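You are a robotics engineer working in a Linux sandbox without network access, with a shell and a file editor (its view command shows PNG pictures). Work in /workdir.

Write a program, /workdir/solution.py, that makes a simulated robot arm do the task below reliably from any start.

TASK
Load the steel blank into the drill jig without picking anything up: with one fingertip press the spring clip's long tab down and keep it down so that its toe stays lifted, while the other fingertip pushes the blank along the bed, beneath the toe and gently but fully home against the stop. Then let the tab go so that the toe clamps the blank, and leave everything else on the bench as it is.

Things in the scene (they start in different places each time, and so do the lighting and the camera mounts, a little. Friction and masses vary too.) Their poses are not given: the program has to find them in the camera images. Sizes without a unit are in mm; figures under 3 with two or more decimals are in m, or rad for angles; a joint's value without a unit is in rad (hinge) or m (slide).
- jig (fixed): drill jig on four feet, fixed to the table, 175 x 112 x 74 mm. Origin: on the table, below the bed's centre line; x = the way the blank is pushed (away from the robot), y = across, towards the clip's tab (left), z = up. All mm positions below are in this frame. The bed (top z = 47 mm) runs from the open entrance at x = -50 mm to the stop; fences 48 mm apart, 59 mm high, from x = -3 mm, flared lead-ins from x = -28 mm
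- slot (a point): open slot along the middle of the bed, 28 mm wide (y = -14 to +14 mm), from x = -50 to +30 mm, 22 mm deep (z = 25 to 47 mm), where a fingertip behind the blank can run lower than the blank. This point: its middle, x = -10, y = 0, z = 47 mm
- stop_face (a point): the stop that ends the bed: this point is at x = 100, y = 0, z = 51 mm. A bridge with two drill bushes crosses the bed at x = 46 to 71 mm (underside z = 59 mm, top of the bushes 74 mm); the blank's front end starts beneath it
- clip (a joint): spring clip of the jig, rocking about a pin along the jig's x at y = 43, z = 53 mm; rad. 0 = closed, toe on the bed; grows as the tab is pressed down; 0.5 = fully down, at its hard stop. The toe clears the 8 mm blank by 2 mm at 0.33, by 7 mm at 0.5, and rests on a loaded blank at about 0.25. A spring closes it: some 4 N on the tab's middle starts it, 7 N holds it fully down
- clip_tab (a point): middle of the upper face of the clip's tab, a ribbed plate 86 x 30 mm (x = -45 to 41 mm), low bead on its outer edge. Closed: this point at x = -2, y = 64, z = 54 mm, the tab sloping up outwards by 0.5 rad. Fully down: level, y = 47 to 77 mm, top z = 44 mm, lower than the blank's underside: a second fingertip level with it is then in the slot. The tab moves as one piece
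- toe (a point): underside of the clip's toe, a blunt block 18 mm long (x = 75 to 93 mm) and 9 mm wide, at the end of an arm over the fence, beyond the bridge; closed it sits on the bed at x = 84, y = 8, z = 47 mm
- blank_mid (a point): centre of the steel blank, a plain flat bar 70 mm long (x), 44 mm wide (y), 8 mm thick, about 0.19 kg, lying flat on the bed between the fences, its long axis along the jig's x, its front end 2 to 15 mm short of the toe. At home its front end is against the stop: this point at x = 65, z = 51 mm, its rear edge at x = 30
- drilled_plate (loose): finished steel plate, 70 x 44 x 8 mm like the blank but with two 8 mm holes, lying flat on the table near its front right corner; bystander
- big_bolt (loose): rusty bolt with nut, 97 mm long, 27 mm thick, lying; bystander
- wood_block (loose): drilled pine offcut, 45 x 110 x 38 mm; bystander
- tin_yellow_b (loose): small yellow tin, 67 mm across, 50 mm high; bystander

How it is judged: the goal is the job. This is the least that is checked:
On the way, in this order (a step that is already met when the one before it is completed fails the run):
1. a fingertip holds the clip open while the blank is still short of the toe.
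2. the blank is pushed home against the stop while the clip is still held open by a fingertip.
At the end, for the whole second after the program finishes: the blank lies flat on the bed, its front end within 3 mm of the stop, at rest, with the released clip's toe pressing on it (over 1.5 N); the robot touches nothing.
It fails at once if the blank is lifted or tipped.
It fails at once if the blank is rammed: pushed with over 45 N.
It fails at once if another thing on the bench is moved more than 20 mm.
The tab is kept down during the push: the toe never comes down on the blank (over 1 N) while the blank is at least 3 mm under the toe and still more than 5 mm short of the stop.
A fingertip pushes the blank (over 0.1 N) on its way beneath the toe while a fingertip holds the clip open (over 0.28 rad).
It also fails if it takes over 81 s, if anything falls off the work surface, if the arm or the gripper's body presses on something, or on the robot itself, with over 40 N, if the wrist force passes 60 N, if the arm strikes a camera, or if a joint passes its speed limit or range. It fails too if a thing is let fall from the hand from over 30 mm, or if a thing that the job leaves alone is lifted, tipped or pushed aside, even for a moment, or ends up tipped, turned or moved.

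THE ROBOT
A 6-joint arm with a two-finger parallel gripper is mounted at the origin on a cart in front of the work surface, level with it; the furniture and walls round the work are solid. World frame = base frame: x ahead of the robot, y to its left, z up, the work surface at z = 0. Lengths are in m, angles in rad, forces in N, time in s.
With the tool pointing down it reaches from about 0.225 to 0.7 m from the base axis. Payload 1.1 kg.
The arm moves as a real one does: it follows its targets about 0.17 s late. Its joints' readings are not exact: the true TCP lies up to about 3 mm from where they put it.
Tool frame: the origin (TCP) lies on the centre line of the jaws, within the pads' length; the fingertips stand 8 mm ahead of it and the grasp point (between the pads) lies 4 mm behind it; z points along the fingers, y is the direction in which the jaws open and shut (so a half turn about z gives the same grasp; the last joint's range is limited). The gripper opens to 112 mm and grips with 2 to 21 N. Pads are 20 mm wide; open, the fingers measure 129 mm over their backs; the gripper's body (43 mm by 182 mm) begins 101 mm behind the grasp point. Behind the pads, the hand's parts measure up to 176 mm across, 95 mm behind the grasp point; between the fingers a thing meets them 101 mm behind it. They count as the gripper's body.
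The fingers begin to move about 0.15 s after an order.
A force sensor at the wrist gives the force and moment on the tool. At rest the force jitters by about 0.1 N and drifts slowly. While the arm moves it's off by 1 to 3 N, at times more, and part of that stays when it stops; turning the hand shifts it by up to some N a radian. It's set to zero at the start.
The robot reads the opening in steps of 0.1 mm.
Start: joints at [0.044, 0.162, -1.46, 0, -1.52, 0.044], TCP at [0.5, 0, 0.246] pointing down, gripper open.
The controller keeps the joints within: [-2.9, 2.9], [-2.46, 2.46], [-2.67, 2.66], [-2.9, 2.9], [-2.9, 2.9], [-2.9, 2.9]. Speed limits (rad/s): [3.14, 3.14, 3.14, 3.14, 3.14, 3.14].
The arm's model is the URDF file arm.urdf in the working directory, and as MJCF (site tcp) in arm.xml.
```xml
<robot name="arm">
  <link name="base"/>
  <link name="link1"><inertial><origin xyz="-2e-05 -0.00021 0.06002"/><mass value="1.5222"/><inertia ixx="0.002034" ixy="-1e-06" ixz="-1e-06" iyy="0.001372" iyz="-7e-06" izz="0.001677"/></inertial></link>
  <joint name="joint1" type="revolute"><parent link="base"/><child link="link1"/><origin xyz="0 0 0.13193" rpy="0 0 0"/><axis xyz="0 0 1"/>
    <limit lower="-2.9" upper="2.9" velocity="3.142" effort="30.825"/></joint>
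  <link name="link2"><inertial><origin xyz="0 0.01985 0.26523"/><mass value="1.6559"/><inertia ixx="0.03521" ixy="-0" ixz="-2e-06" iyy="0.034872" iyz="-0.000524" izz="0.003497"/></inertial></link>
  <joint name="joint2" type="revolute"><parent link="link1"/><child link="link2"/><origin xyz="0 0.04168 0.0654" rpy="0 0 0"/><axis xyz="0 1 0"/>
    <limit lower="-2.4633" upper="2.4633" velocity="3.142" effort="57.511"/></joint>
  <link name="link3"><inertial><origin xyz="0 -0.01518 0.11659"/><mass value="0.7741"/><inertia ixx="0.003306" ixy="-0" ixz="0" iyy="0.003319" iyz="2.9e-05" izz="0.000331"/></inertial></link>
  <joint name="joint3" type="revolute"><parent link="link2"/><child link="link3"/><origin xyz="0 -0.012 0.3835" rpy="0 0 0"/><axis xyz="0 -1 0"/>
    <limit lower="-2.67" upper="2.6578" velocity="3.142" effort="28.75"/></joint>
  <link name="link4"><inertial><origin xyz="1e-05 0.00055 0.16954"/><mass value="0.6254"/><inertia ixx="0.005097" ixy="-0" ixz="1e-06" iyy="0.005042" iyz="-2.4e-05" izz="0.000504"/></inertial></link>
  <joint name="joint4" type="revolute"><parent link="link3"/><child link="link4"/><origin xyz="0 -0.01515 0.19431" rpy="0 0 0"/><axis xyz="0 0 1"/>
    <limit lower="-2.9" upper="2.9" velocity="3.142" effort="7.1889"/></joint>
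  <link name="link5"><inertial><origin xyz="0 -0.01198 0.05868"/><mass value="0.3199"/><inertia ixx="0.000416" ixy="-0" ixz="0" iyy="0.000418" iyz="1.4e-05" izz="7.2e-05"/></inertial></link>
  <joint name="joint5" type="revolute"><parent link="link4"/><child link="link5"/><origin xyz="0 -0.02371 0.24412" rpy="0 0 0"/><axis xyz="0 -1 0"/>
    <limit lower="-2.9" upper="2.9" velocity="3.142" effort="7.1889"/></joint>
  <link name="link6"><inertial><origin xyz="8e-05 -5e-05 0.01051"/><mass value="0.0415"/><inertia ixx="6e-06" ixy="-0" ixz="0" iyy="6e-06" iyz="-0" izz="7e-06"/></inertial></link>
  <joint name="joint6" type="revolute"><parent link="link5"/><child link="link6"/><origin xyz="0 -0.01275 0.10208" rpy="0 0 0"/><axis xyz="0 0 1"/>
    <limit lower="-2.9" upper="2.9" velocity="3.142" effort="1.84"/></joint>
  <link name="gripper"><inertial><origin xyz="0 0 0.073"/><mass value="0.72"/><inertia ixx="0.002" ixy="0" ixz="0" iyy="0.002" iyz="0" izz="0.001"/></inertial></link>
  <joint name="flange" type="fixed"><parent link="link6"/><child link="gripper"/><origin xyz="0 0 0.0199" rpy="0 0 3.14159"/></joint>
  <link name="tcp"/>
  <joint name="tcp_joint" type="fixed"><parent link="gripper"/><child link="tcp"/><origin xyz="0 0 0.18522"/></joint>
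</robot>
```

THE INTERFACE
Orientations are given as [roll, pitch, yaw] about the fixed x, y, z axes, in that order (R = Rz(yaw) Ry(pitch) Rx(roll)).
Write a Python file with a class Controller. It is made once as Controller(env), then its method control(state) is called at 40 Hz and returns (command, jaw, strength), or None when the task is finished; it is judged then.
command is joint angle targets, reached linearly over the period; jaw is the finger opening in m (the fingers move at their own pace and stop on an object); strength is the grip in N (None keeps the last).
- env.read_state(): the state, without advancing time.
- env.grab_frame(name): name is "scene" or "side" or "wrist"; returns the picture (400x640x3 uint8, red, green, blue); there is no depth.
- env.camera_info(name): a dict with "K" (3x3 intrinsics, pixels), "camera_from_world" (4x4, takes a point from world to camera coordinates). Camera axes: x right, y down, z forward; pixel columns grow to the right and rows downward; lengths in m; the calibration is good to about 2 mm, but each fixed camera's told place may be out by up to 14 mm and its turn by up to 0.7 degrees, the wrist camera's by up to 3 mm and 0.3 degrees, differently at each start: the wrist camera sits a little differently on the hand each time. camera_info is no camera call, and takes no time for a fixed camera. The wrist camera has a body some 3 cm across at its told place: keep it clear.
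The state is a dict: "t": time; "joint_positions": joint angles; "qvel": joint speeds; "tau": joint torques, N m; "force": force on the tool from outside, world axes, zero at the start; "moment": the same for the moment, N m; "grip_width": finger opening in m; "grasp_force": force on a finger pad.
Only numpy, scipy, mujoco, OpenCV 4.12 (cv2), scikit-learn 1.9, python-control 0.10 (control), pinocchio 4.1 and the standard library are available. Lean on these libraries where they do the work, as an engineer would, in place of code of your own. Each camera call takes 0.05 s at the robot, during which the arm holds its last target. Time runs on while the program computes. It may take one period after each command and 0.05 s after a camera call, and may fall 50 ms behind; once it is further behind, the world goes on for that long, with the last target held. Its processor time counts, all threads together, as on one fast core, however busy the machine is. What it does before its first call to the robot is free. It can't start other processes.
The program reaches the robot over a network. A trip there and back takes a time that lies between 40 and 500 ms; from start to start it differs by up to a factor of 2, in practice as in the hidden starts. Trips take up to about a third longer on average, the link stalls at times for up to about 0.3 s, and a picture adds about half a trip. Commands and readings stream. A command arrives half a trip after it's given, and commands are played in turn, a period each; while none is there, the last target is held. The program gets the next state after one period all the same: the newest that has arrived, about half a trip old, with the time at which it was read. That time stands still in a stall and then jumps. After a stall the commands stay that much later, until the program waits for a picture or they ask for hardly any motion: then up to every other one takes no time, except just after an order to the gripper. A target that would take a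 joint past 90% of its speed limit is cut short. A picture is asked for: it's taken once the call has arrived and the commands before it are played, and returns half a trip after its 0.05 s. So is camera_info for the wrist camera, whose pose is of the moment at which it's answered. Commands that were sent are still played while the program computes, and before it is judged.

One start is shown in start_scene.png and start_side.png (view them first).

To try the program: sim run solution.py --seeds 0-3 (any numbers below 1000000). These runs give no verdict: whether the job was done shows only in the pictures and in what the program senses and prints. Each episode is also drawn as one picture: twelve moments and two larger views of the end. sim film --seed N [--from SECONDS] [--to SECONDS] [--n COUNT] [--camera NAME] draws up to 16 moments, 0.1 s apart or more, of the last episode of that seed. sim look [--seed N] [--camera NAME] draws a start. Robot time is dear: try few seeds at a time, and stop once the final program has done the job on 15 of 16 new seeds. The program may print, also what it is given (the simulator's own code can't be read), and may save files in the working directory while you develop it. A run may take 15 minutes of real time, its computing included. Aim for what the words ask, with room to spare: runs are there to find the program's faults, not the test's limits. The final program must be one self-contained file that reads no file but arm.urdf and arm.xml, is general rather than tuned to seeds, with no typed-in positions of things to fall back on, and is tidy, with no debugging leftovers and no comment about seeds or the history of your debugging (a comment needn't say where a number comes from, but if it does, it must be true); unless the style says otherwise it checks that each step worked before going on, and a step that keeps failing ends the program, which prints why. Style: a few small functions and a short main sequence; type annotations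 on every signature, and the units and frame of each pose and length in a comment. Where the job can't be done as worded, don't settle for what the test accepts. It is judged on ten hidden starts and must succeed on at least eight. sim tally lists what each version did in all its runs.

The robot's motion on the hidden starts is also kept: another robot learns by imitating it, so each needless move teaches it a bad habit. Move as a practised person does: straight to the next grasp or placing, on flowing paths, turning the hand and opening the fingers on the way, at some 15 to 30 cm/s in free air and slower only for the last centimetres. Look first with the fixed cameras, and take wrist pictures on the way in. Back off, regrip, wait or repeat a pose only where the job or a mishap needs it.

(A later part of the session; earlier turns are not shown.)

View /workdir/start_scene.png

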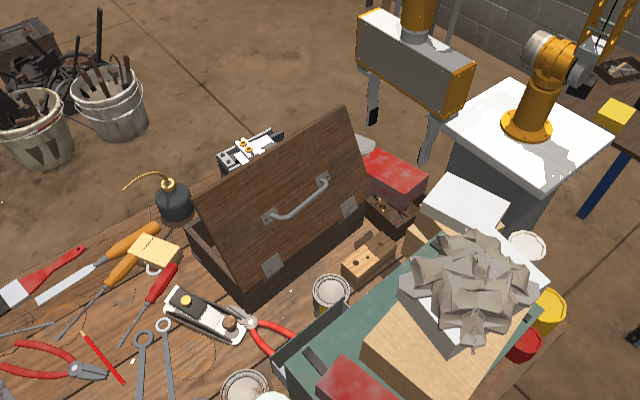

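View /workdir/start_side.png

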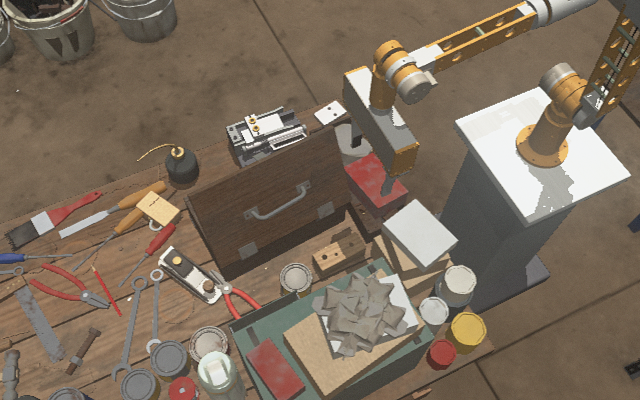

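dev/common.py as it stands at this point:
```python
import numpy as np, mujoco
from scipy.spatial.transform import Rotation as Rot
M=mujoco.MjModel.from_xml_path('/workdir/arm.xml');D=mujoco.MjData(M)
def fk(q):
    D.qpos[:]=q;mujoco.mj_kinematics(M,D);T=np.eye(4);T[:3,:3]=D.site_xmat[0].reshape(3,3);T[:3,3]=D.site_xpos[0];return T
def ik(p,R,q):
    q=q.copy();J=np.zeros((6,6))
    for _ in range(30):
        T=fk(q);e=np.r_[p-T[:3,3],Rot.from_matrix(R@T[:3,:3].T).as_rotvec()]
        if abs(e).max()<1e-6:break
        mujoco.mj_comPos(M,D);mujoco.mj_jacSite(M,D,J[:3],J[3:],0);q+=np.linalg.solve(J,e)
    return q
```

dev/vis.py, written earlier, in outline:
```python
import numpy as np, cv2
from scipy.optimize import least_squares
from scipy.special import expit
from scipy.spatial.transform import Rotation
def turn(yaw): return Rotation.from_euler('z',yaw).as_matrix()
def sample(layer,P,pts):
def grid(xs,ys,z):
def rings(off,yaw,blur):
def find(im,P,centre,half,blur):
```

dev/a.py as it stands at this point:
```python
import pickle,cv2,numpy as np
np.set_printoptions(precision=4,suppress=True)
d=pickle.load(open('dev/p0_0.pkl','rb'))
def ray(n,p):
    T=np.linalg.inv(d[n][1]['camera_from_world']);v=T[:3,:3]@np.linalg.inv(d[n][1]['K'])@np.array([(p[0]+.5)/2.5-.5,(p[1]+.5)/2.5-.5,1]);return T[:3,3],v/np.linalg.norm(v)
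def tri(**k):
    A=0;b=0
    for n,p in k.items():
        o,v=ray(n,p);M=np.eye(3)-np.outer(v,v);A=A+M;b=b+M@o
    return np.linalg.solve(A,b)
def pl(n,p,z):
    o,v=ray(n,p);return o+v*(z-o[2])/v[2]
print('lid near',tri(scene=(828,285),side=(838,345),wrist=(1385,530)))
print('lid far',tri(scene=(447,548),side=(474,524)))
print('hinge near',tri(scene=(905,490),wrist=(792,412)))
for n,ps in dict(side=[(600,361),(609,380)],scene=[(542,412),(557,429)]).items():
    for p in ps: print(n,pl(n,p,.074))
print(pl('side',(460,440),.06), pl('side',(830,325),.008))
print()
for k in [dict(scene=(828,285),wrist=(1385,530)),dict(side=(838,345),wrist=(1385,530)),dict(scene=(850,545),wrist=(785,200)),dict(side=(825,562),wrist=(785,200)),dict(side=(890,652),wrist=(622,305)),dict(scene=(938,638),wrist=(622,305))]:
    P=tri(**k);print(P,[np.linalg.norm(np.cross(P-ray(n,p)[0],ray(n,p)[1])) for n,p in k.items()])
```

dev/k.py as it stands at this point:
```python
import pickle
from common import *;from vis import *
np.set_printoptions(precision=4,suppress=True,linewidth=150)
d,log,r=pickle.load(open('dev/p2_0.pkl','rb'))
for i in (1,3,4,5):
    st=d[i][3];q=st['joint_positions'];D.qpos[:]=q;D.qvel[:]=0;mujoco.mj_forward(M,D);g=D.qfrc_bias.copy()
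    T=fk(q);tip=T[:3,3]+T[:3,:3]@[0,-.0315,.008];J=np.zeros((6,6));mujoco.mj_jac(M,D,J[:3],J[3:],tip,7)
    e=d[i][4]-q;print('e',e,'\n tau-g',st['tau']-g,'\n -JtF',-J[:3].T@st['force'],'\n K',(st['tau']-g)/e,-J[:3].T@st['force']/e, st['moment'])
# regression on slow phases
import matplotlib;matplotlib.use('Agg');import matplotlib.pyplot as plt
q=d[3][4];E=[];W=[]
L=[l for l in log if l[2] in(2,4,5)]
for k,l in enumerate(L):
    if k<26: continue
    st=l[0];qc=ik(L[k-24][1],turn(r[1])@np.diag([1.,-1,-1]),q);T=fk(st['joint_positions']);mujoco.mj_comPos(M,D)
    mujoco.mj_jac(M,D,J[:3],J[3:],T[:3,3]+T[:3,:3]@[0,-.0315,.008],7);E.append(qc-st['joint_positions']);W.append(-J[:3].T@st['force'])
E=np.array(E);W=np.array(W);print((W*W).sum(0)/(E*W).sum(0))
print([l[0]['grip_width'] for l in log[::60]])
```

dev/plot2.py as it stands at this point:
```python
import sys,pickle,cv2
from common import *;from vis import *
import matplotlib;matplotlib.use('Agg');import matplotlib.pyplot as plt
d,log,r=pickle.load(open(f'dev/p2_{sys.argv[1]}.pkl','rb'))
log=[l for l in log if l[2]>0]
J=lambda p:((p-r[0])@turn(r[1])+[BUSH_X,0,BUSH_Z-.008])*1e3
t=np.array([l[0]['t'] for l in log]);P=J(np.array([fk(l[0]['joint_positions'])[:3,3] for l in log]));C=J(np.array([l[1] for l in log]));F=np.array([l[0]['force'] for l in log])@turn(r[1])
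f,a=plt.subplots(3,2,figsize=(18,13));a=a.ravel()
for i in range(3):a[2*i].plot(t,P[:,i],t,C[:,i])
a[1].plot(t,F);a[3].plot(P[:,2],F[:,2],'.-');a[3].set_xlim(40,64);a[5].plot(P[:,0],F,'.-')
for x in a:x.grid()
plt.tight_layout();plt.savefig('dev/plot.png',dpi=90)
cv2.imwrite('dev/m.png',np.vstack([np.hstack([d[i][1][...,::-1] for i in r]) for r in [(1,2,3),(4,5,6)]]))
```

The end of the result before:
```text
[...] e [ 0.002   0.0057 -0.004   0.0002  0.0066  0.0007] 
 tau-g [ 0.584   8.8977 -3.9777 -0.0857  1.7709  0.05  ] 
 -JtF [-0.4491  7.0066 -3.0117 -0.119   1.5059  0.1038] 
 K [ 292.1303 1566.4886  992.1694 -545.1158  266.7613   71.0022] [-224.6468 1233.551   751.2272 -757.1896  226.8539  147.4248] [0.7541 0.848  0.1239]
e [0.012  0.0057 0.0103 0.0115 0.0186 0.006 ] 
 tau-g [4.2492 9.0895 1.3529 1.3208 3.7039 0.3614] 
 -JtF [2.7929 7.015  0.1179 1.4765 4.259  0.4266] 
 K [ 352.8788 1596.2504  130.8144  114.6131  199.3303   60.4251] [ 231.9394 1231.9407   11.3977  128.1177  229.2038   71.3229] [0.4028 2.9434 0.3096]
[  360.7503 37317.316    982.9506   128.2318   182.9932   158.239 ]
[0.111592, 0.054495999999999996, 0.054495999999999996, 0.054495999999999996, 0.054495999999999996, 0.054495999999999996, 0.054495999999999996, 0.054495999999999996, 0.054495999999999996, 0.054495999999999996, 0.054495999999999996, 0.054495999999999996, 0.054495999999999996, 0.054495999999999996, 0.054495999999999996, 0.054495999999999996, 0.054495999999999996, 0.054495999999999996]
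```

```bash
cd /workdir; cat > dev/k.py <<'E'
import pickle
from common import *;from vis import *
np.set_printoptions(precision=4,suppress=True,linewidth=150)
d,log,r=pickle.load(open('dev/p2_0.pkl','rb'))
import matplotlib;matplotlib.use('Agg');import matplotlib.pyplot as plt
q=d[3][4];E=[];W=[];G=[];t=[];J=np.zeros((6,6))
L=[l for l in log if l[2]>0]
for k,l in enumerate(L):
    if k<26: continue
    st=l[0];qc=ik(L[k-24][1],turn(r[1])@np.diag([1.,-1,-1]),q);T=fk(st['joint_positions']);mujoco.mj_forward(M,D)
    mujoco.mj_jac(M,D,J[:3],J[3:],T[:3,3]+T[:3,:3]@[0,-.0315,.008],7);E.append(qc-st['joint_positions']);W.append(-J[:3].T@st['force']);G.append(st['tau']-D.qfrc_bias);t.append(st['t'])
E=np.array(E)[:-60];W=np.array(W)[:-60];G=np.array(G)[:-60];t=t[:-60]
Mm=np.zeros((6,6));
for i in range(6): mujoco.mj_mulM(M,D,Mm[i],np.eye(6)[i])
print(Mm)
f,a=plt.subplots(6,2,figsize=(18,16))
for i in range(6):
    a[i,0].plot(t,W[:,i],t,G[:,i]);a[i,0].twinx().plot(t,E[:,i],'k');a[i,0].grid();a[i,1].plot(E[:,i],W[:,i],'.',E[:,i],G[:,i],'.');a[i,1].grid()
plt.tight_layout();plt.savefig('dev/plot.png',dpi=90)
E
python dev/k.py
```

View /workdir/dev/plot.png

```text
[[ 0.9868 -0.0263  0.0047  0.1029  0.0032 -0.001 ]
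 [-0.0263  1.2518 -0.4421  0.0236 -0.0007  0.    ]
 [ 0.0047 -0.4421  0.4648 -0.0182  0.0507 -0.    ]
 [ 0.1029  0.0236 -0.0182  0.0476 -0.0016  0.0003]
 [ 0.0032 -0.0007  0.0507 -0.0016  0.0474 -0.    ]
 [-0.001   0.     -0.      0.0003 -0.      0.0033]]
```

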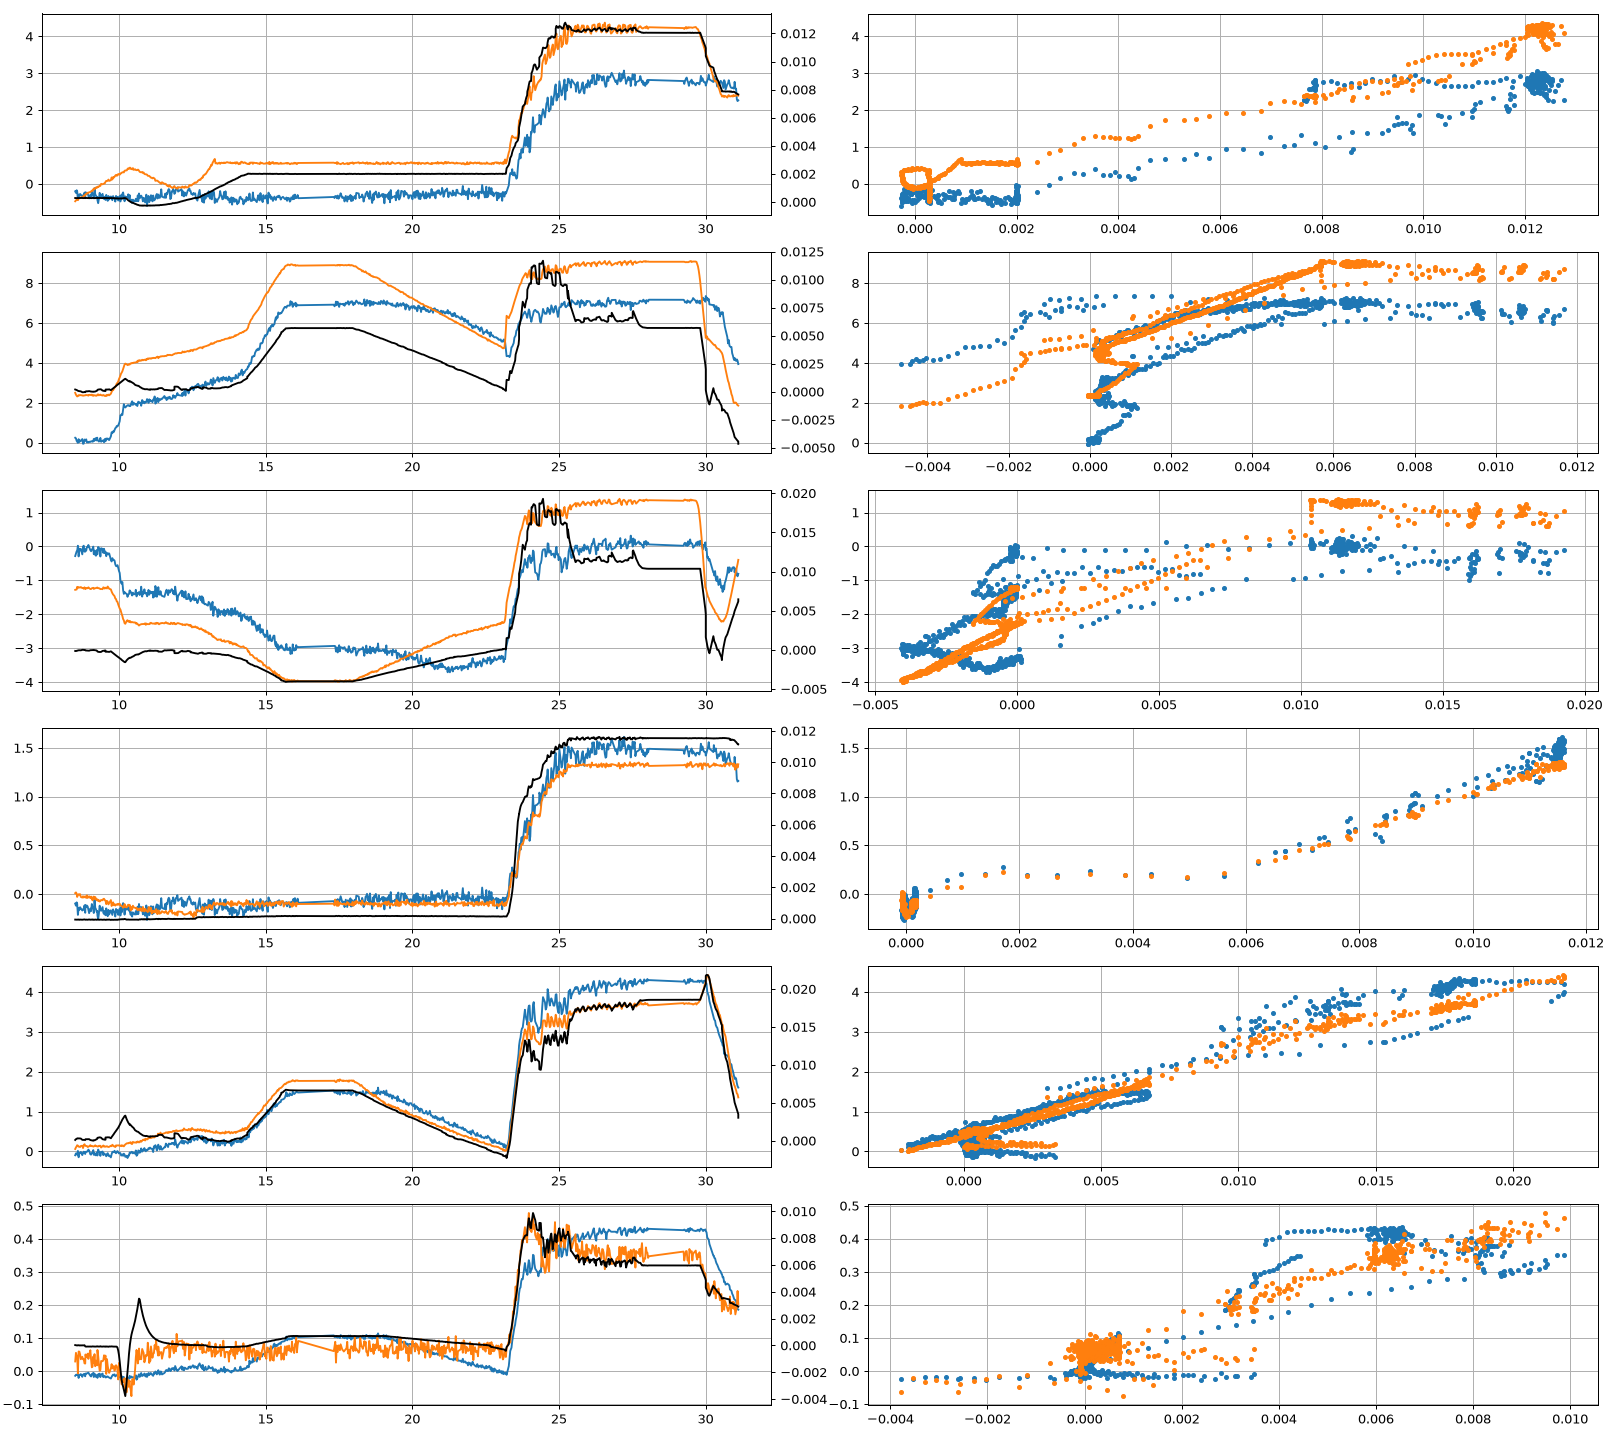

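```bash
cd /workdir; cat > solution.py <<'E'
"""Load the blank into the drill jig: one fingertip holds the clip's tab down, the other pushes.

Lengths are in m, angles in rad, forces in N, times in s. "World" is the robot's base frame, "jig"
the jig's own frame (x along the push, y towards the tab, z up from the table). The hand always
points down, and "tip" is the point midway between the ends of the two fingers.
"""
from dataclasses import dataclass
from itertools import count
from typing import Any, Generator, Iterable, Iterator, Optional, Sequence

import cv2
import mujoco
import numpy as np
from scipy.interpolate import BPoly
from scipy.optimize import least_squares
from scipy.spatial.transform import Rotation
from scipy.special import expit

Command = tuple[np.ndarray, float, None]  # joint targets (rad), jaw opening (m), grip unchanged
Motion = Generator[Command, None, Any]

# The robot.
PERIOD = 0.025  # s
TIP_AHEAD = 0.008  # m, from the TCP along tool z
PAD_WIDTH, FINGER_THICKNESS = 0.020, 0.0085  # m, along tool x and tool y
HAND_DOWN = np.diag([1.0, -1.0, -1.0])  # tool axes in the world at zero yaw
JOINT_STIFFNESS = np.array([370.0, 800.0, 400.0, 200.0, 200.0, 50.0])  # N m/rad, of the servos

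# The jig and the blank: m, jig frame.
BUSHES = np.array([0.0585, 0.0, 0.071])  # midway between the two brass bushes, at half height
BUSH_Y, BUSH_RADII = 0.012, (0.0042, 0.008)
TAB_DOWN_Z, TAB_PRESS_Y = 0.044, 0.063
BLANK_TOP_Z, BLANK_HALF_WIDTH = 0.055, 0.022
BLANK_REAR_MIN_X, BLANK_REAR_HOME_X = -0.010, 0.030

# Places of the tip: m, jig frame. One finger runs along the slot, the other along the tab.
JAW = TAB_PRESS_Y - FINGER_THICKNESS
TIP_Y = TAB_PRESS_Y / 2
START_X = BLANK_REAR_MIN_X - PAD_WIDTH / 2 - 0.006
HOME_X = BLANK_REAR_HOME_X - PAD_WIDTH / 2
VIEW = np.array([START_X, TIP_Y, 0.135])
ABOVE_TAB = np.array([START_X, TIP_Y, 0.063])
LEAVE_Z = 0.105
PLACE_TOLERANCE = 0.006  # m, how far a felt stop may lie from where the camera put it

FREE_SPEED, NEAR_SPEED = 0.16, 0.10  # m/s, means over a move; the peaks are nearly twice that
CONTACT_SPEED, CREEP_SPEED = 0.025, 0.008  # m/s
TAB_DRAG = 6.0  # N, typical friction of the fingertip sliding on the tab
FORCE_LIMIT = 28.0  # N
ATTEMPTS = 3


class StepFailed(Exception):
    """A step did not do what it should; the message says what."""


def turn(yaw: float) -> np.ndarray:
    """Rotation matrix for a turn of yaw (rad) about z."""
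    return Rotation.from_euler("z", yaw).as_matrix()


@dataclass
class Jig:
    origin: np.ndarray  # m, world
    yaw: float  # rad, about world z

    def to_world(self, points: np.ndarray) -> np.ndarray:
        """Points (m) from the jig frame to the world."""
        return self.origin + points @ turn(self.yaw).T

    def from_world(self, points: np.ndarray) -> np.ndarray:
        """Points (m) from the world to the jig frame."""
        return (points - self.origin) @ turn(self.yaw)


@dataclass
class Picture:
    rgb: np.ndarray
    projection: np.ndarray  # 3 x 4, from world (m) to pixels

    def at(self, points: np.ndarray) -> np.ndarray:
        """Colours seen at a grid of points (m, world)."""
        pixels = cv2.perspectiveTransform(points, self.projection).astype(np.float32)
        return cv2.remap(self.rgb.astype(np.float32), pixels, None, cv2.INTER_LINEAR)


class Robot:
    """The arm's kinematics, its last target, its newest state and its cameras."""

    def __init__(self, env: Any) -> None:
        self.env = env
        self.model = mujoco.MjModel.from_xml_path("arm.xml")
        self.data = mujoco.MjData(self.model)
        wrist = env.camera_info("wrist")
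        self.state = env.read_state()
        self.joints = self.state["joint_positions"].copy()  # rad, last target before load offsets
        self.wrist_projection = wrist["K"] @ (wrist["camera_from_world"] @ self.hand_pose())[:3]
        self.target, self.yaw = self.hand_pose()[:3, 3], 0.0  # tip: m and rad, world

    def forward(self, joints: np.ndarray) -> tuple[np.ndarray, np.ndarray]:
        """Pose (4 x 4, m, world) and Jacobian of the tip at these joint angles (rad)."""
        self.data.qpos[:] = joints
        mujoco.mj_kinematics(self.model, self.data)
        mujoco.mj_comPos(self.model, self.data)
        tcp, pose, jacobian = self.data.site("tcp"), np.eye(4), np.zeros((6, 6))
        pose[:3, :3] = tcp.xmat.reshape(3, 3)
        pose[:3, 3] = tcp.xpos + TIP_AHEAD * pose[:3, 2]
        mujoco.mj_jac(self.model, self.data, jacobian[:3], jacobian[3:], pose[:3, 3].copy(),
                      self.model.body("gripper").id)
        return pose, jacobian

    def hand_pose(self) -> np.ndarray:
        """Measured pose of the tip (4 x 4, m, world)."""
        return self.forward(self.state["joint_positions"])[0]

    def command(self, tip: np.ndarray, yaw: float, push: Sequence[float] = (0, 0, 0)) -> Command:
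        """Target for the tip (m, rad, world), with the servo offsets that exert push (N, world)."""
        self.target, self.yaw = tip, yaw
        for _ in range(2):
            pose, jacobian = self.forward(self.joints)
            twist = Rotation.from_matrix(turn(yaw) @ HAND_DOWN @ pose[:3, :3].T).as_rotvec()
            self.joints = self.joints + np.linalg.solve(jacobian, np.r_[tip - pose[:3, 3], twist])
        return self.joints + jacobian[:3].T @ push / JOINT_STIFFNESS, JAW, None

    def picture(self, camera: str) -> Picture:
        """A picture from the named camera; for the wrist camera the arm must be at rest."""
        rgb = self.env.grab_frame(camera)
        self.state = self.env.read_state()
        if camera == "wrist":
            return Picture(rgb, self.wrist_projection @ np.linalg.inv(self.hand_pose()))
        info = self.env.camera_info(camera)
        return Picture(rgb, info["K"] @ info["camera_from_world"][:3])


def grid(half_x: float, half_y: float, step: float) -> np.ndarray:
    """A level grid of points (m) centred on the origin: rows along x, columns along y."""
    xs, ys = (np.arange(-round(h / step), round(h / step) + 1) * step for h in (half_x, half_y))
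    return np.stack(np.meshgrid(xs, ys, [0.0], indexing="ij"), axis=-1)[:, :, 0]


def yellowness(rgb: np.ndarray) -> np.ndarray:
    """High on brass and near zero on steel, whether lit or in shadow."""
    return (rgb[..., 1] - rgb[..., 2]) / (rgb[..., 1] + rgb[..., 2] + 20)


def bush_pattern(offsets: np.ndarray, yaw: float) -> np.ndarray:
    """1 on the bushes' rings, 0 off them, at offsets (m, world axes) from their midpoint."""
    local, blur = offsets @ turn(yaw), 0.0006
    radius = np.hypot(local[..., 0], np.abs(local[..., 1]) - BUSH_Y)
    inside = expit((radius - BUSH_RADII[0]) / blur) * expit((BUSH_RADII[1] - radius) / blur)
    return inside.astype(np.float32)


def find_jig(picture: Picture, centre: np.ndarray, reach: float) -> Optional[Jig]:
    """The jig, found by its two bushes within reach (m) of centre (m, world), or None."""
    area = grid(reach, reach, 0.0015) + [centre[0], centre[1], BUSHES[2]]
    seen, patch = yellowness(picture.at(area)), grid(0.0105, 0.0255, 0.0015)
    matches = []
    for yaw in np.linspace(-0.45, 0.45, 5):
        pattern = bush_pattern(patch, yaw)
        contrast = cv2.matchTemplate(seen, pattern, cv2.TM_CCOEFF) / (pattern.var() * pattern.size)
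        score = cv2.matchTemplate(seen, pattern, cv2.TM_CCOEFF_NORMED) * (contrast > 0.1)
        _, best, _, (column, row) = cv2.minMaxLoc(score)
        matches.append((best, yaw, area[row, column] - patch[0, 0]))
    _, yaw, middle = max(matches, key=lambda match: match[0])

    patch = grid(0.011, 0.024, 0.0005) @ turn(yaw).T
    seen = yellowness(picture.at(middle + patch)).ravel()
    fit = least_squares(  # unknowns: shift in x and y, yaw, contrast, background
        lambda p: p[3] * bush_pattern(patch - [p[0], p[1], 0], p[2]).ravel() + p[4] - seen,
        [0, 0, yaw, 0.4, 0], x_scale=[0.001, 0.001, 0.05, 0.1, 0.1])
    if fit.fun.var() >= 0.3 * seen.var():
        return None
    return Jig(middle + [fit.x[0], fit.x[1], 0] - turn(fit.x[2]) @ BUSHES, fit.x[2])


def blank_is_home(picture: Picture, jig: Jig) -> bool:
    """Whether the bright blank's rear edge shows within about 2 mm of its home position."""
    strip = grid(0.003, BLANK_HALF_WIDTH - 0.004, 0.0005) + [BLANK_REAR_HOME_X, 0, BLANK_TOP_Z]
    brightness = np.log(picture.at(jig.to_world(strip)).mean(axis=2) + 1)
    rise = (brightness[4:] - brightness[:-4]).max(axis=0)
    return bool(np.median(rise) > 0.3)


def glide(robot: Robot, points: list[np.ndarray], yaw: float, speed: float,
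          end_speed: float = 0.0) -> Motion:
    """Move the tip along the Bezier curve with these control points (m, world), turning to yaw."""
    curve = BPoly(np.array([robot.target, *points])[:, None], [0, 1])
    knots = np.linspace(0, 1, 100)
    arc = np.r_[0, np.linalg.norm(np.diff(curve(knots), axis=0), axis=1).cumsum()]
    ticks, start_yaw = max(round(arc[-1] / speed / PERIOD), 10), robot.yaw
    covered = BPoly.from_derivatives([0, ticks], [[0, 0, 0], [arc[-1], end_speed * PERIOD, 0]])
    for distance in covered(np.arange(1, ticks + 1)):
        tip = curve(np.interp(distance, arc, knots))
        yield robot.command(tip, start_yaw + (yaw - start_yaw) * distance / arc[-1])


def stroke(length: float) -> Iterator[float]:
    """Distance (m) at each period: brisk for about this length (m), then creeping on."""
    distance = 0.0
    while distance < length + 0.020:
        yield distance
        distance += PERIOD * np.interp(length - distance, [0, 0.004], [CREEP_SPEED, CONTACT_SPEED])


def is_blocked(trail: list[tuple[float, float]], rise: float) -> bool:
    """Whether the resistance grew by rise (N) while the tip stood; trail is (way, resistance)."""
    way, resistance = np.array(trail).T
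    standing = resistance[way > way[-1] - 0.0003]
    return len(standing) > 5 and standing[-3:].mean() - standing[:3].mean() > rise


def feel(robot: Robot, jig: Jig) -> tuple[np.ndarray, np.ndarray]:
    """Measured tip (m) and force on the hand (N), both in the jig frame; guards the force."""
    force = robot.state["force"] @ turn(jig.yaw)
    if np.linalg.norm(force) > FORCE_LIMIT:
        raise StepFailed(f"the hand met more than {FORCE_LIMIT:.0f} N")
    return jig.from_world(robot.hand_pose()[:3, 3]), force


def look_from_afar(robot: Robot) -> Jig:
    """Rough pose of the jig from a fixed camera, searching all that lies within the arm's reach."""
    for camera in ("side", "scene") * ATTEMPTS:
        jig = find_jig(robot.picture(camera), robot.target, 0.42)
        if jig:
            return jig
    raise StepFailed("neither fixed camera shows the jig's bushes")


def look_closely(robot: Robot, rough: Jig) -> Motion:
    """Let the arm settle; returns the jig's pose from a wrist picture, and that picture."""
    for _ in range(ATTEMPTS):
        for _ in range(6):
            yield robot.command(robot.target, robot.yaw)
        picture = robot.picture("wrist")
        jig = find_jig(picture, rough.to_world(BUSHES), 0.075)
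        if jig:
            return jig, picture
    raise StepFailed("the wrist camera does not show the jig's bushes")


def fly_in(robot: Robot, jig: Jig) -> Motion:
    """Swing to above the jig, sideways first so as to pass in front of the toolbox's lid."""
    view = jig.to_world(VIEW)
    abreast = np.array([robot.target[0], view[1], robot.target[2]])
    yield from glide(robot, [abreast, view], jig.yaw, FREE_SPEED)


def press_tab(robot: Robot, jig: Jig) -> Motion:
    """Press the tab to its hard stop; returns the tip's height there (m, jig frame)."""
    above = jig.to_world(ABOVE_TAB)
    yield from glide(robot, [above + [0, 0, 0.04], above], jig.yaw, NEAR_SPEED, CONTACT_SPEED)
    trail = []
    for depth in stroke(ABOVE_TAB[2] - TAB_DOWN_Z):
        yield robot.command(above - [0, 0, depth], jig.yaw)
        tip, force = feel(robot, jig)
        trail.append((-tip[2], force[2]))
        if abs(tip[2] - TAB_DOWN_Z) < PLACE_TOLERANCE and is_blocked(trail, 1.5):
            return tip[2]
    raise StepFailed("the tab's hard stop was not felt where it should be")


def push_home(robot: Robot, jig: Jig, floor: float) -> Motion:
    """Slide along the tab, held down at floor (m, jig z), until the blank meets the stop."""
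    pressed, trail = jig.from_world(robot.target)[2], []
    for distance in stroke(HOME_X - START_X):
        blend = min(distance / 0.010, 1.0)
        target = np.array([START_X + distance, TIP_Y, pressed + blend * (floor - 0.001 - pressed)])
        yield robot.command(jig.to_world(target), jig.yaw, blend * TAB_DRAG * turn(jig.yaw)[:, 0])
        tip, force = feel(robot, jig)
        trail.append((tip[0], -force[0]))
        if tip[2] > floor + 0.003:
            raise StepFailed("the tab came up during the push")
        if abs(tip[0] - HOME_X) < PLACE_TOLERANCE and is_blocked(trail, 2.5):
            return
    raise StepFailed("the stop was not felt where it should be")


def let_go(robot: Robot, jig: Jig) -> Motion:
    """Take the load off the blank, so that the finger can't drag it up, then rise off the tab."""
    loaded, push = robot.target, robot.push
    clear = robot.hand_pose()[:3, 3] - 0.007 * turn(jig.yaw)[:, 0]
    for share in np.linspace(0, 1, 16):
        yield robot.command(loaded + share * (clear - loaded), jig.yaw, (1 - share) * push)
    yield from glide(robot, [np.r_[clear[:2], LEAVE_Z]], jig.yaw, NEAR_SPEED * 0.7)


def load_blank(robot: Robot) -> Motion:
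    jig = look_from_afar(robot)
    yield from fly_in(robot, jig)
    jig, _ = yield from look_closely(robot, jig)
    for _ in range(ATTEMPTS):
        try:
            floor = yield from press_tab(robot, jig)
            yield from push_home(robot, jig, floor)
        except StepFailed as fault:
            print(f"Backing off: {fault}.")
        yield from let_go(robot, jig)
        jig, picture = yield from look_closely(robot, jig)
        if blank_is_home(picture, jig):
            print("The blank is home and the clip is released.")
            return
        print("The blank is not seen at home.")
    raise StepFailed(f"the blank is not home after {ATTEMPTS} attempts")


class Controller:
    def __init__(self, env: Any) -> None:
        self.robot = Robot(env)
        self.steps = load_blank(self.robot)

    def control(self, state: dict[str, Any]) -> Optional[Command]:
        self.robot.state = state
        try:
            return next(self.steps, None)
        except StepFailed as fault:
            print(f"Giving up: {fault}.")
            return None
E
python - <<'E'
s=open('solution.py').read()
s=s.replace("from itertools import count\n","").replace("Generator, Iterable, Iterator","Generator, Iterator")
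s=s.replace("        self.target, self.yaw = tip, yaw\n","        self.target, self.yaw, self.push = tip, yaw, np.array(push)\n")
s=s.replace("# tip: m and rad, world\n","# tip: m and rad, world\n        self.push = np.zeros(3)  # N, world\n")
s=s.replace("    return inside.astype(np.float32)\n","    return inside\n").replace("pattern = bush_pattern(patch, yaw)\n","pattern = bush_pattern(patch, yaw).astype(np.float32)\n")
open('solution.py','w').write(s)
E
cat > dev/tail.py <<'E'

import pickle as _pk, glob as _gl
_C=Controller;_pics=[];_jigs=[];_op=Robot.picture;_of=find_jig
def _p(self,c):
    r=_op(self,c);_pics.append((c,r.rgb,r.projection,self.state));return r
Robot.picture=_p
def find_jig(*a):
    j=_of(*a);_jigs.append(j and (j.origin,j.yaw));return j
class Controller(_C):
    log=[]
    def control(self,st):
        c=_C.control(self,st);g=self.steps.gi_yieldfrom
        self.log.append((st,self.robot.target.copy(),g.__name__ if g else '',c))
        if c is None:
            k=len(_gl.glob('/workdir/dev/r_*.pkl'));import os
            n=f'/workdir/dev/r_{k:03d}_{int(abs(_jigs[0][0][0])*1e5) if _jigs[0] else 0}.pkl';print(n)
            _pk.dump((_pics,self.log,_jigs),open(n,'wb'))
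        return c
E
cat > dev/plot.py <<'E'
import sys,pickle,cv2,glob
from common import *;from vis import turn
import matplotlib;matplotlib.use('Agg');import matplotlib.pyplot as plt
np.set_printoptions(precision=1,suppress=True,linewidth=150)
fs=sorted(glob.glob('dev/r_*.pkl'))[-int(sys.argv[1]):]
f,A=plt.subplots(min(len(fs),4),4,figsize=(20,4*min(len(fs),4)),squeeze=False);ims=[]
for n,fn in enumerate(fs):
    pics,log,jigs=pickle.load(open(fn,'rb'));o,yaw=jigs[1]
    J=lambda p:(p-o)@turn(yaw)*1e3
    t=np.array([l[0]['t'] for l in log]);P=J(np.array([(fk(l[0]['joint_positions'])@[0,0,.008,1])[:3] for l in log]));C=J(np.array([l[1] for l in log]));F=np.array([l[0]['force'] for l in log])@turn(yaw);ph=np.array([l[2] for l in log])
    pu=ph=='push_home';k=P[:,0].argmax() if False else np.where(pu)[0][-1]
    after=np.arange(len(t))>k;m=(ph!='fly_in')&(P[:,2]<70);lift=after&(P[:,2]>P[k,2]+.7)&(P[:,2]<56)
    sl=pu&(P[:,0]>-15)&(P[:,0]<12)
    print(fn[6:-4],'jig',o[:2]*1e3,round(yaw,2),'rough',J(jigs[0][0])[:2],'last',J(jigs[-1][0])[:2],'stop',P[k],'y',P[pu,1].min().round(1),P[pu,1].max().round(1),'zrng',np.ptp(P[sl,2]).round(1),'Fslide',F[sl].mean(0),'Nmin',F[sl,2].min().round(1),'Fmax',abs(F[m]).max(0),'lift dx',(P[lift,0].max()-P[k,0]).round(1),'T',round(t[-1],1))
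    ims.append(pics[-1][1][:280,160:480,::-1])
    if n<4:
        a=A[n];a[0].plot(t[m],P[m],t[m],C[m],':');a[0].set_ylim(-30,70);a[1].plot(t[m],F[m]);a[2].plot(P[m,0],P[m,2],'.-',P[m,0],P[m,1],'.-');a[3].plot(t[1:],np.linalg.norm(np.diff(P,axis=0),axis=1)/np.maximum(np.diff(t),.01))
        for x in a:x.grid()
plt.tight_layout();plt.savefig('dev/plot.png',dpi=90)
while len(ims)%4: ims.append(ims[0]*0)
cv2.imwrite('dev/m.png',cv2.resize(np.vstack([np.hstack(ims[i:i+4]) for i in range(0,len(ims),4)]),None,fx=1.5,fy=1.5,interpolation=cv2.INTER_CUBIC))
E
cat solution.py dev/tail.py > dev/logged.py; sim run dev/logged.py --seeds 1-2; python dev/plot.py 2
```

View /workdir/dev/plot.png

View /workdir/dev/m.png

```text
seed 1: ran (13.38 s, 0.07 s of it while the program computed)
  peaks (forces smoothed over 0.04 s; joint_speed as a share of its limit): {'wrist_N': 22.32, 'joint_speed': 0.2}
  printed:
    The blank is home and the clip is released.
    /workdir/dev/r_000_58502.pkl
seed 2: ran (13.61 s, 0.07 s of it while the program computed)
  peaks (forces smoothed over 0.04 s; joint_speed as a share of its limit): {'wrist_N': 21.33, 'joint_speed': 0.17}
  printed:
    The blank is home and the clip is released.
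    /workdir/dev/r_001_58144.pkl
seed 1 drawn, picture: /workdir/pics/film_5_1.png
seed 2 drawn, picture: /workdir/pics/film_5_2.png
2 run
000_58502 jig [ 590.6 -284.2] 0.11 rough [-6.4 -6.4] last [-1.2  0.3] stop [19.3 27.8 44.7] y 27.7 30.0 zrng 0.0 Fslide [-7.2  0.7  8.4] Nmin 7.8 Fmax [16.7  4.  17.1] lift dx 0.2 T 11.2
001_58144 jig [ 561.2 -300.7] -0.04 rough [19.4 20.9] last [-2.2 -1.8] stop [20.4 29.5 45. ] y 29.4 30.0 zrng 0.1 Fslide [-7.  -0.3  7.8] Nmin 6.6 Fmax [16.5  2.1 18.7] lift dx 0.3 T 11.3
```

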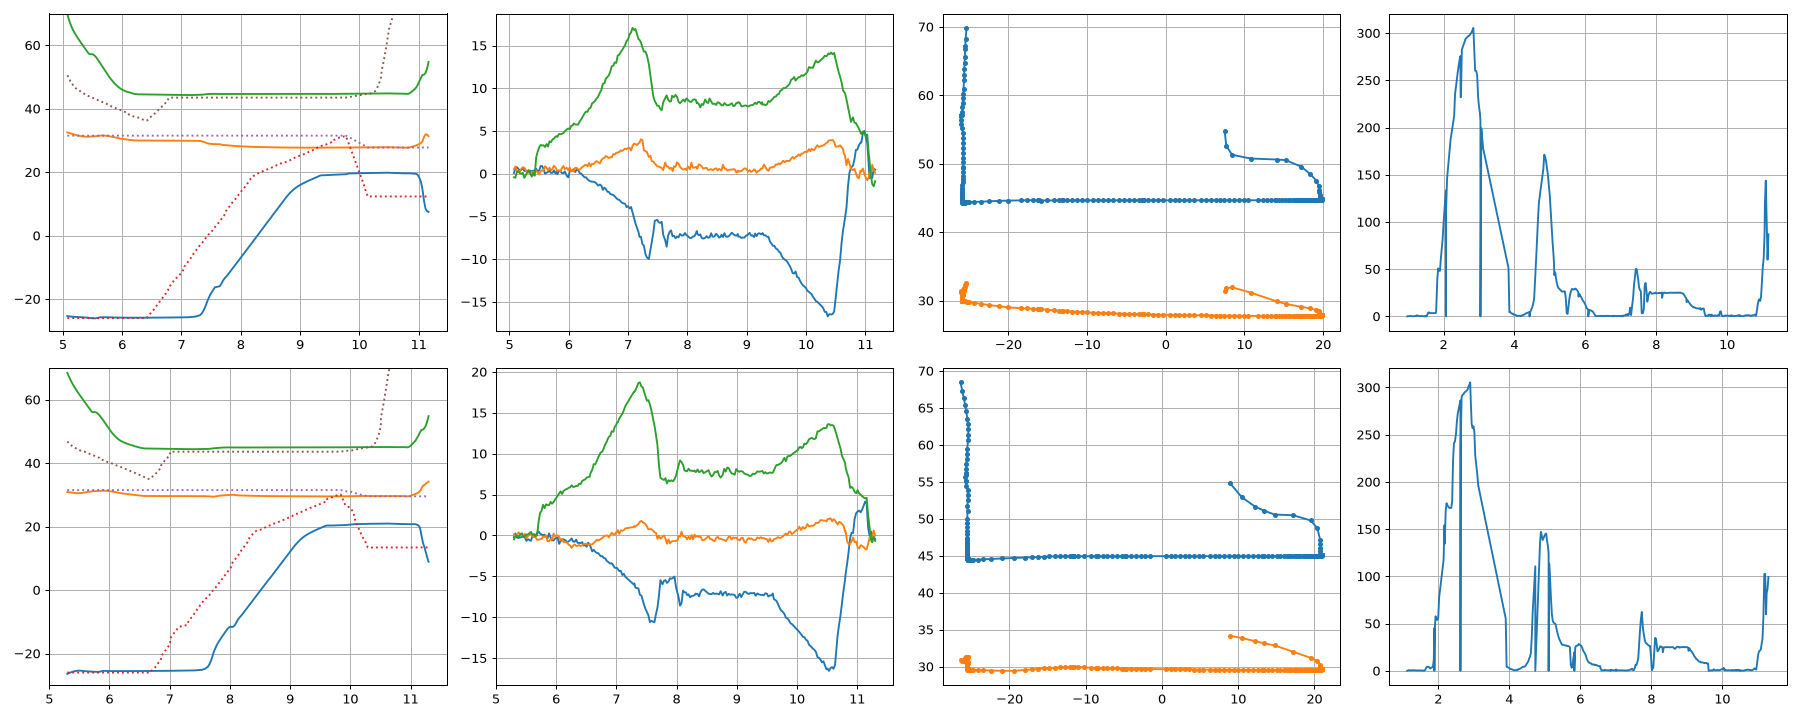

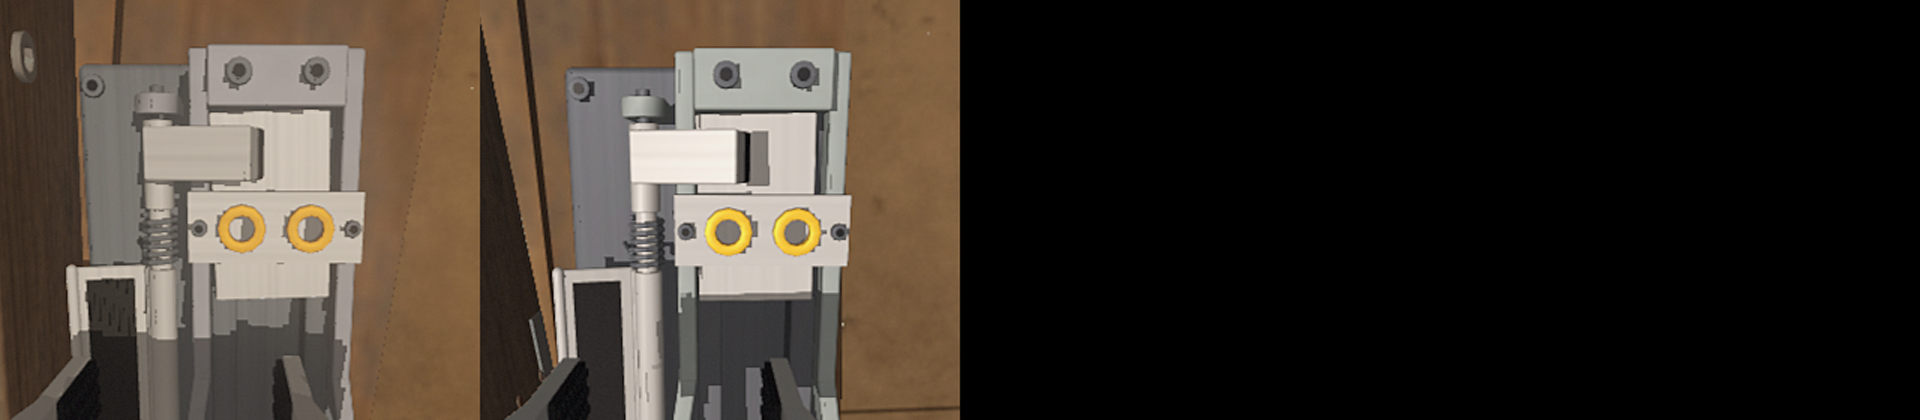

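```bash
cd /workdir; cat > dev/zoom.py <<'E'
import sys,pickle,cv2,glob,numpy as np
sys.path.insert(0,'/workdir');import solution as S
ims=[]
for fn in sorted(glob.glob('dev/r_*.pkl'))[-int(sys.argv[1]):]:
    pics,log,jigs=pickle.load(open(fn,'rb'));j=S.Jig(*jigs[-1]);p=S.Picture(*pics[-1][1:3])
    im=p.at(j.to_world(S.grid(.045,.032,.00015)+[.065,0,.055]))[::-1,::-1,::-1].astype('u1').copy()
    for x in (30,100):
        r=int(round((110-x)/.15));cv2.line(im,(0,r),(60,r),(0,0,255));cv2.line(im,(370,r),(430,r),(0,0,255))
    out=[]
    for y in (.016,-.016):
        b=p.at(j.to_world(S.grid(.004,.003,.0001)+[.03,y,.055])).mean((1,2));g=np.log(b[6:]/b[:-6]);out.append(26.3+.1*g.argmax())
    strip = S.grid(0.003,.018,0.0005)+[.03,0,.055];b=np.log(p.at(j.to_world(strip)).mean(2)+1)
    print(fn,'rear edge x left/right',np.round(out,1),'rise',np.median((b[4:]-b[:-4]).max(0)).round(2));ims.append(im)
while len(ims)%4: ims.append(ims[0]*0)
cv2.imwrite('dev/m.png',np.vstack([np.hstack(ims[i:i+4]) for i in range(0,len(ims),4)]))
E
python dev/zoom.py 2
```

View /workdir/dev/m.png

View /workdir/pics/film_5_1.png

```text
dev/r_000_58502.pkl rear edge x left/right [28.9 30.1] rise 0.49
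dev/r_001_58144.pkl rear edge x left/right [30.  30.1] rise 0.79
```

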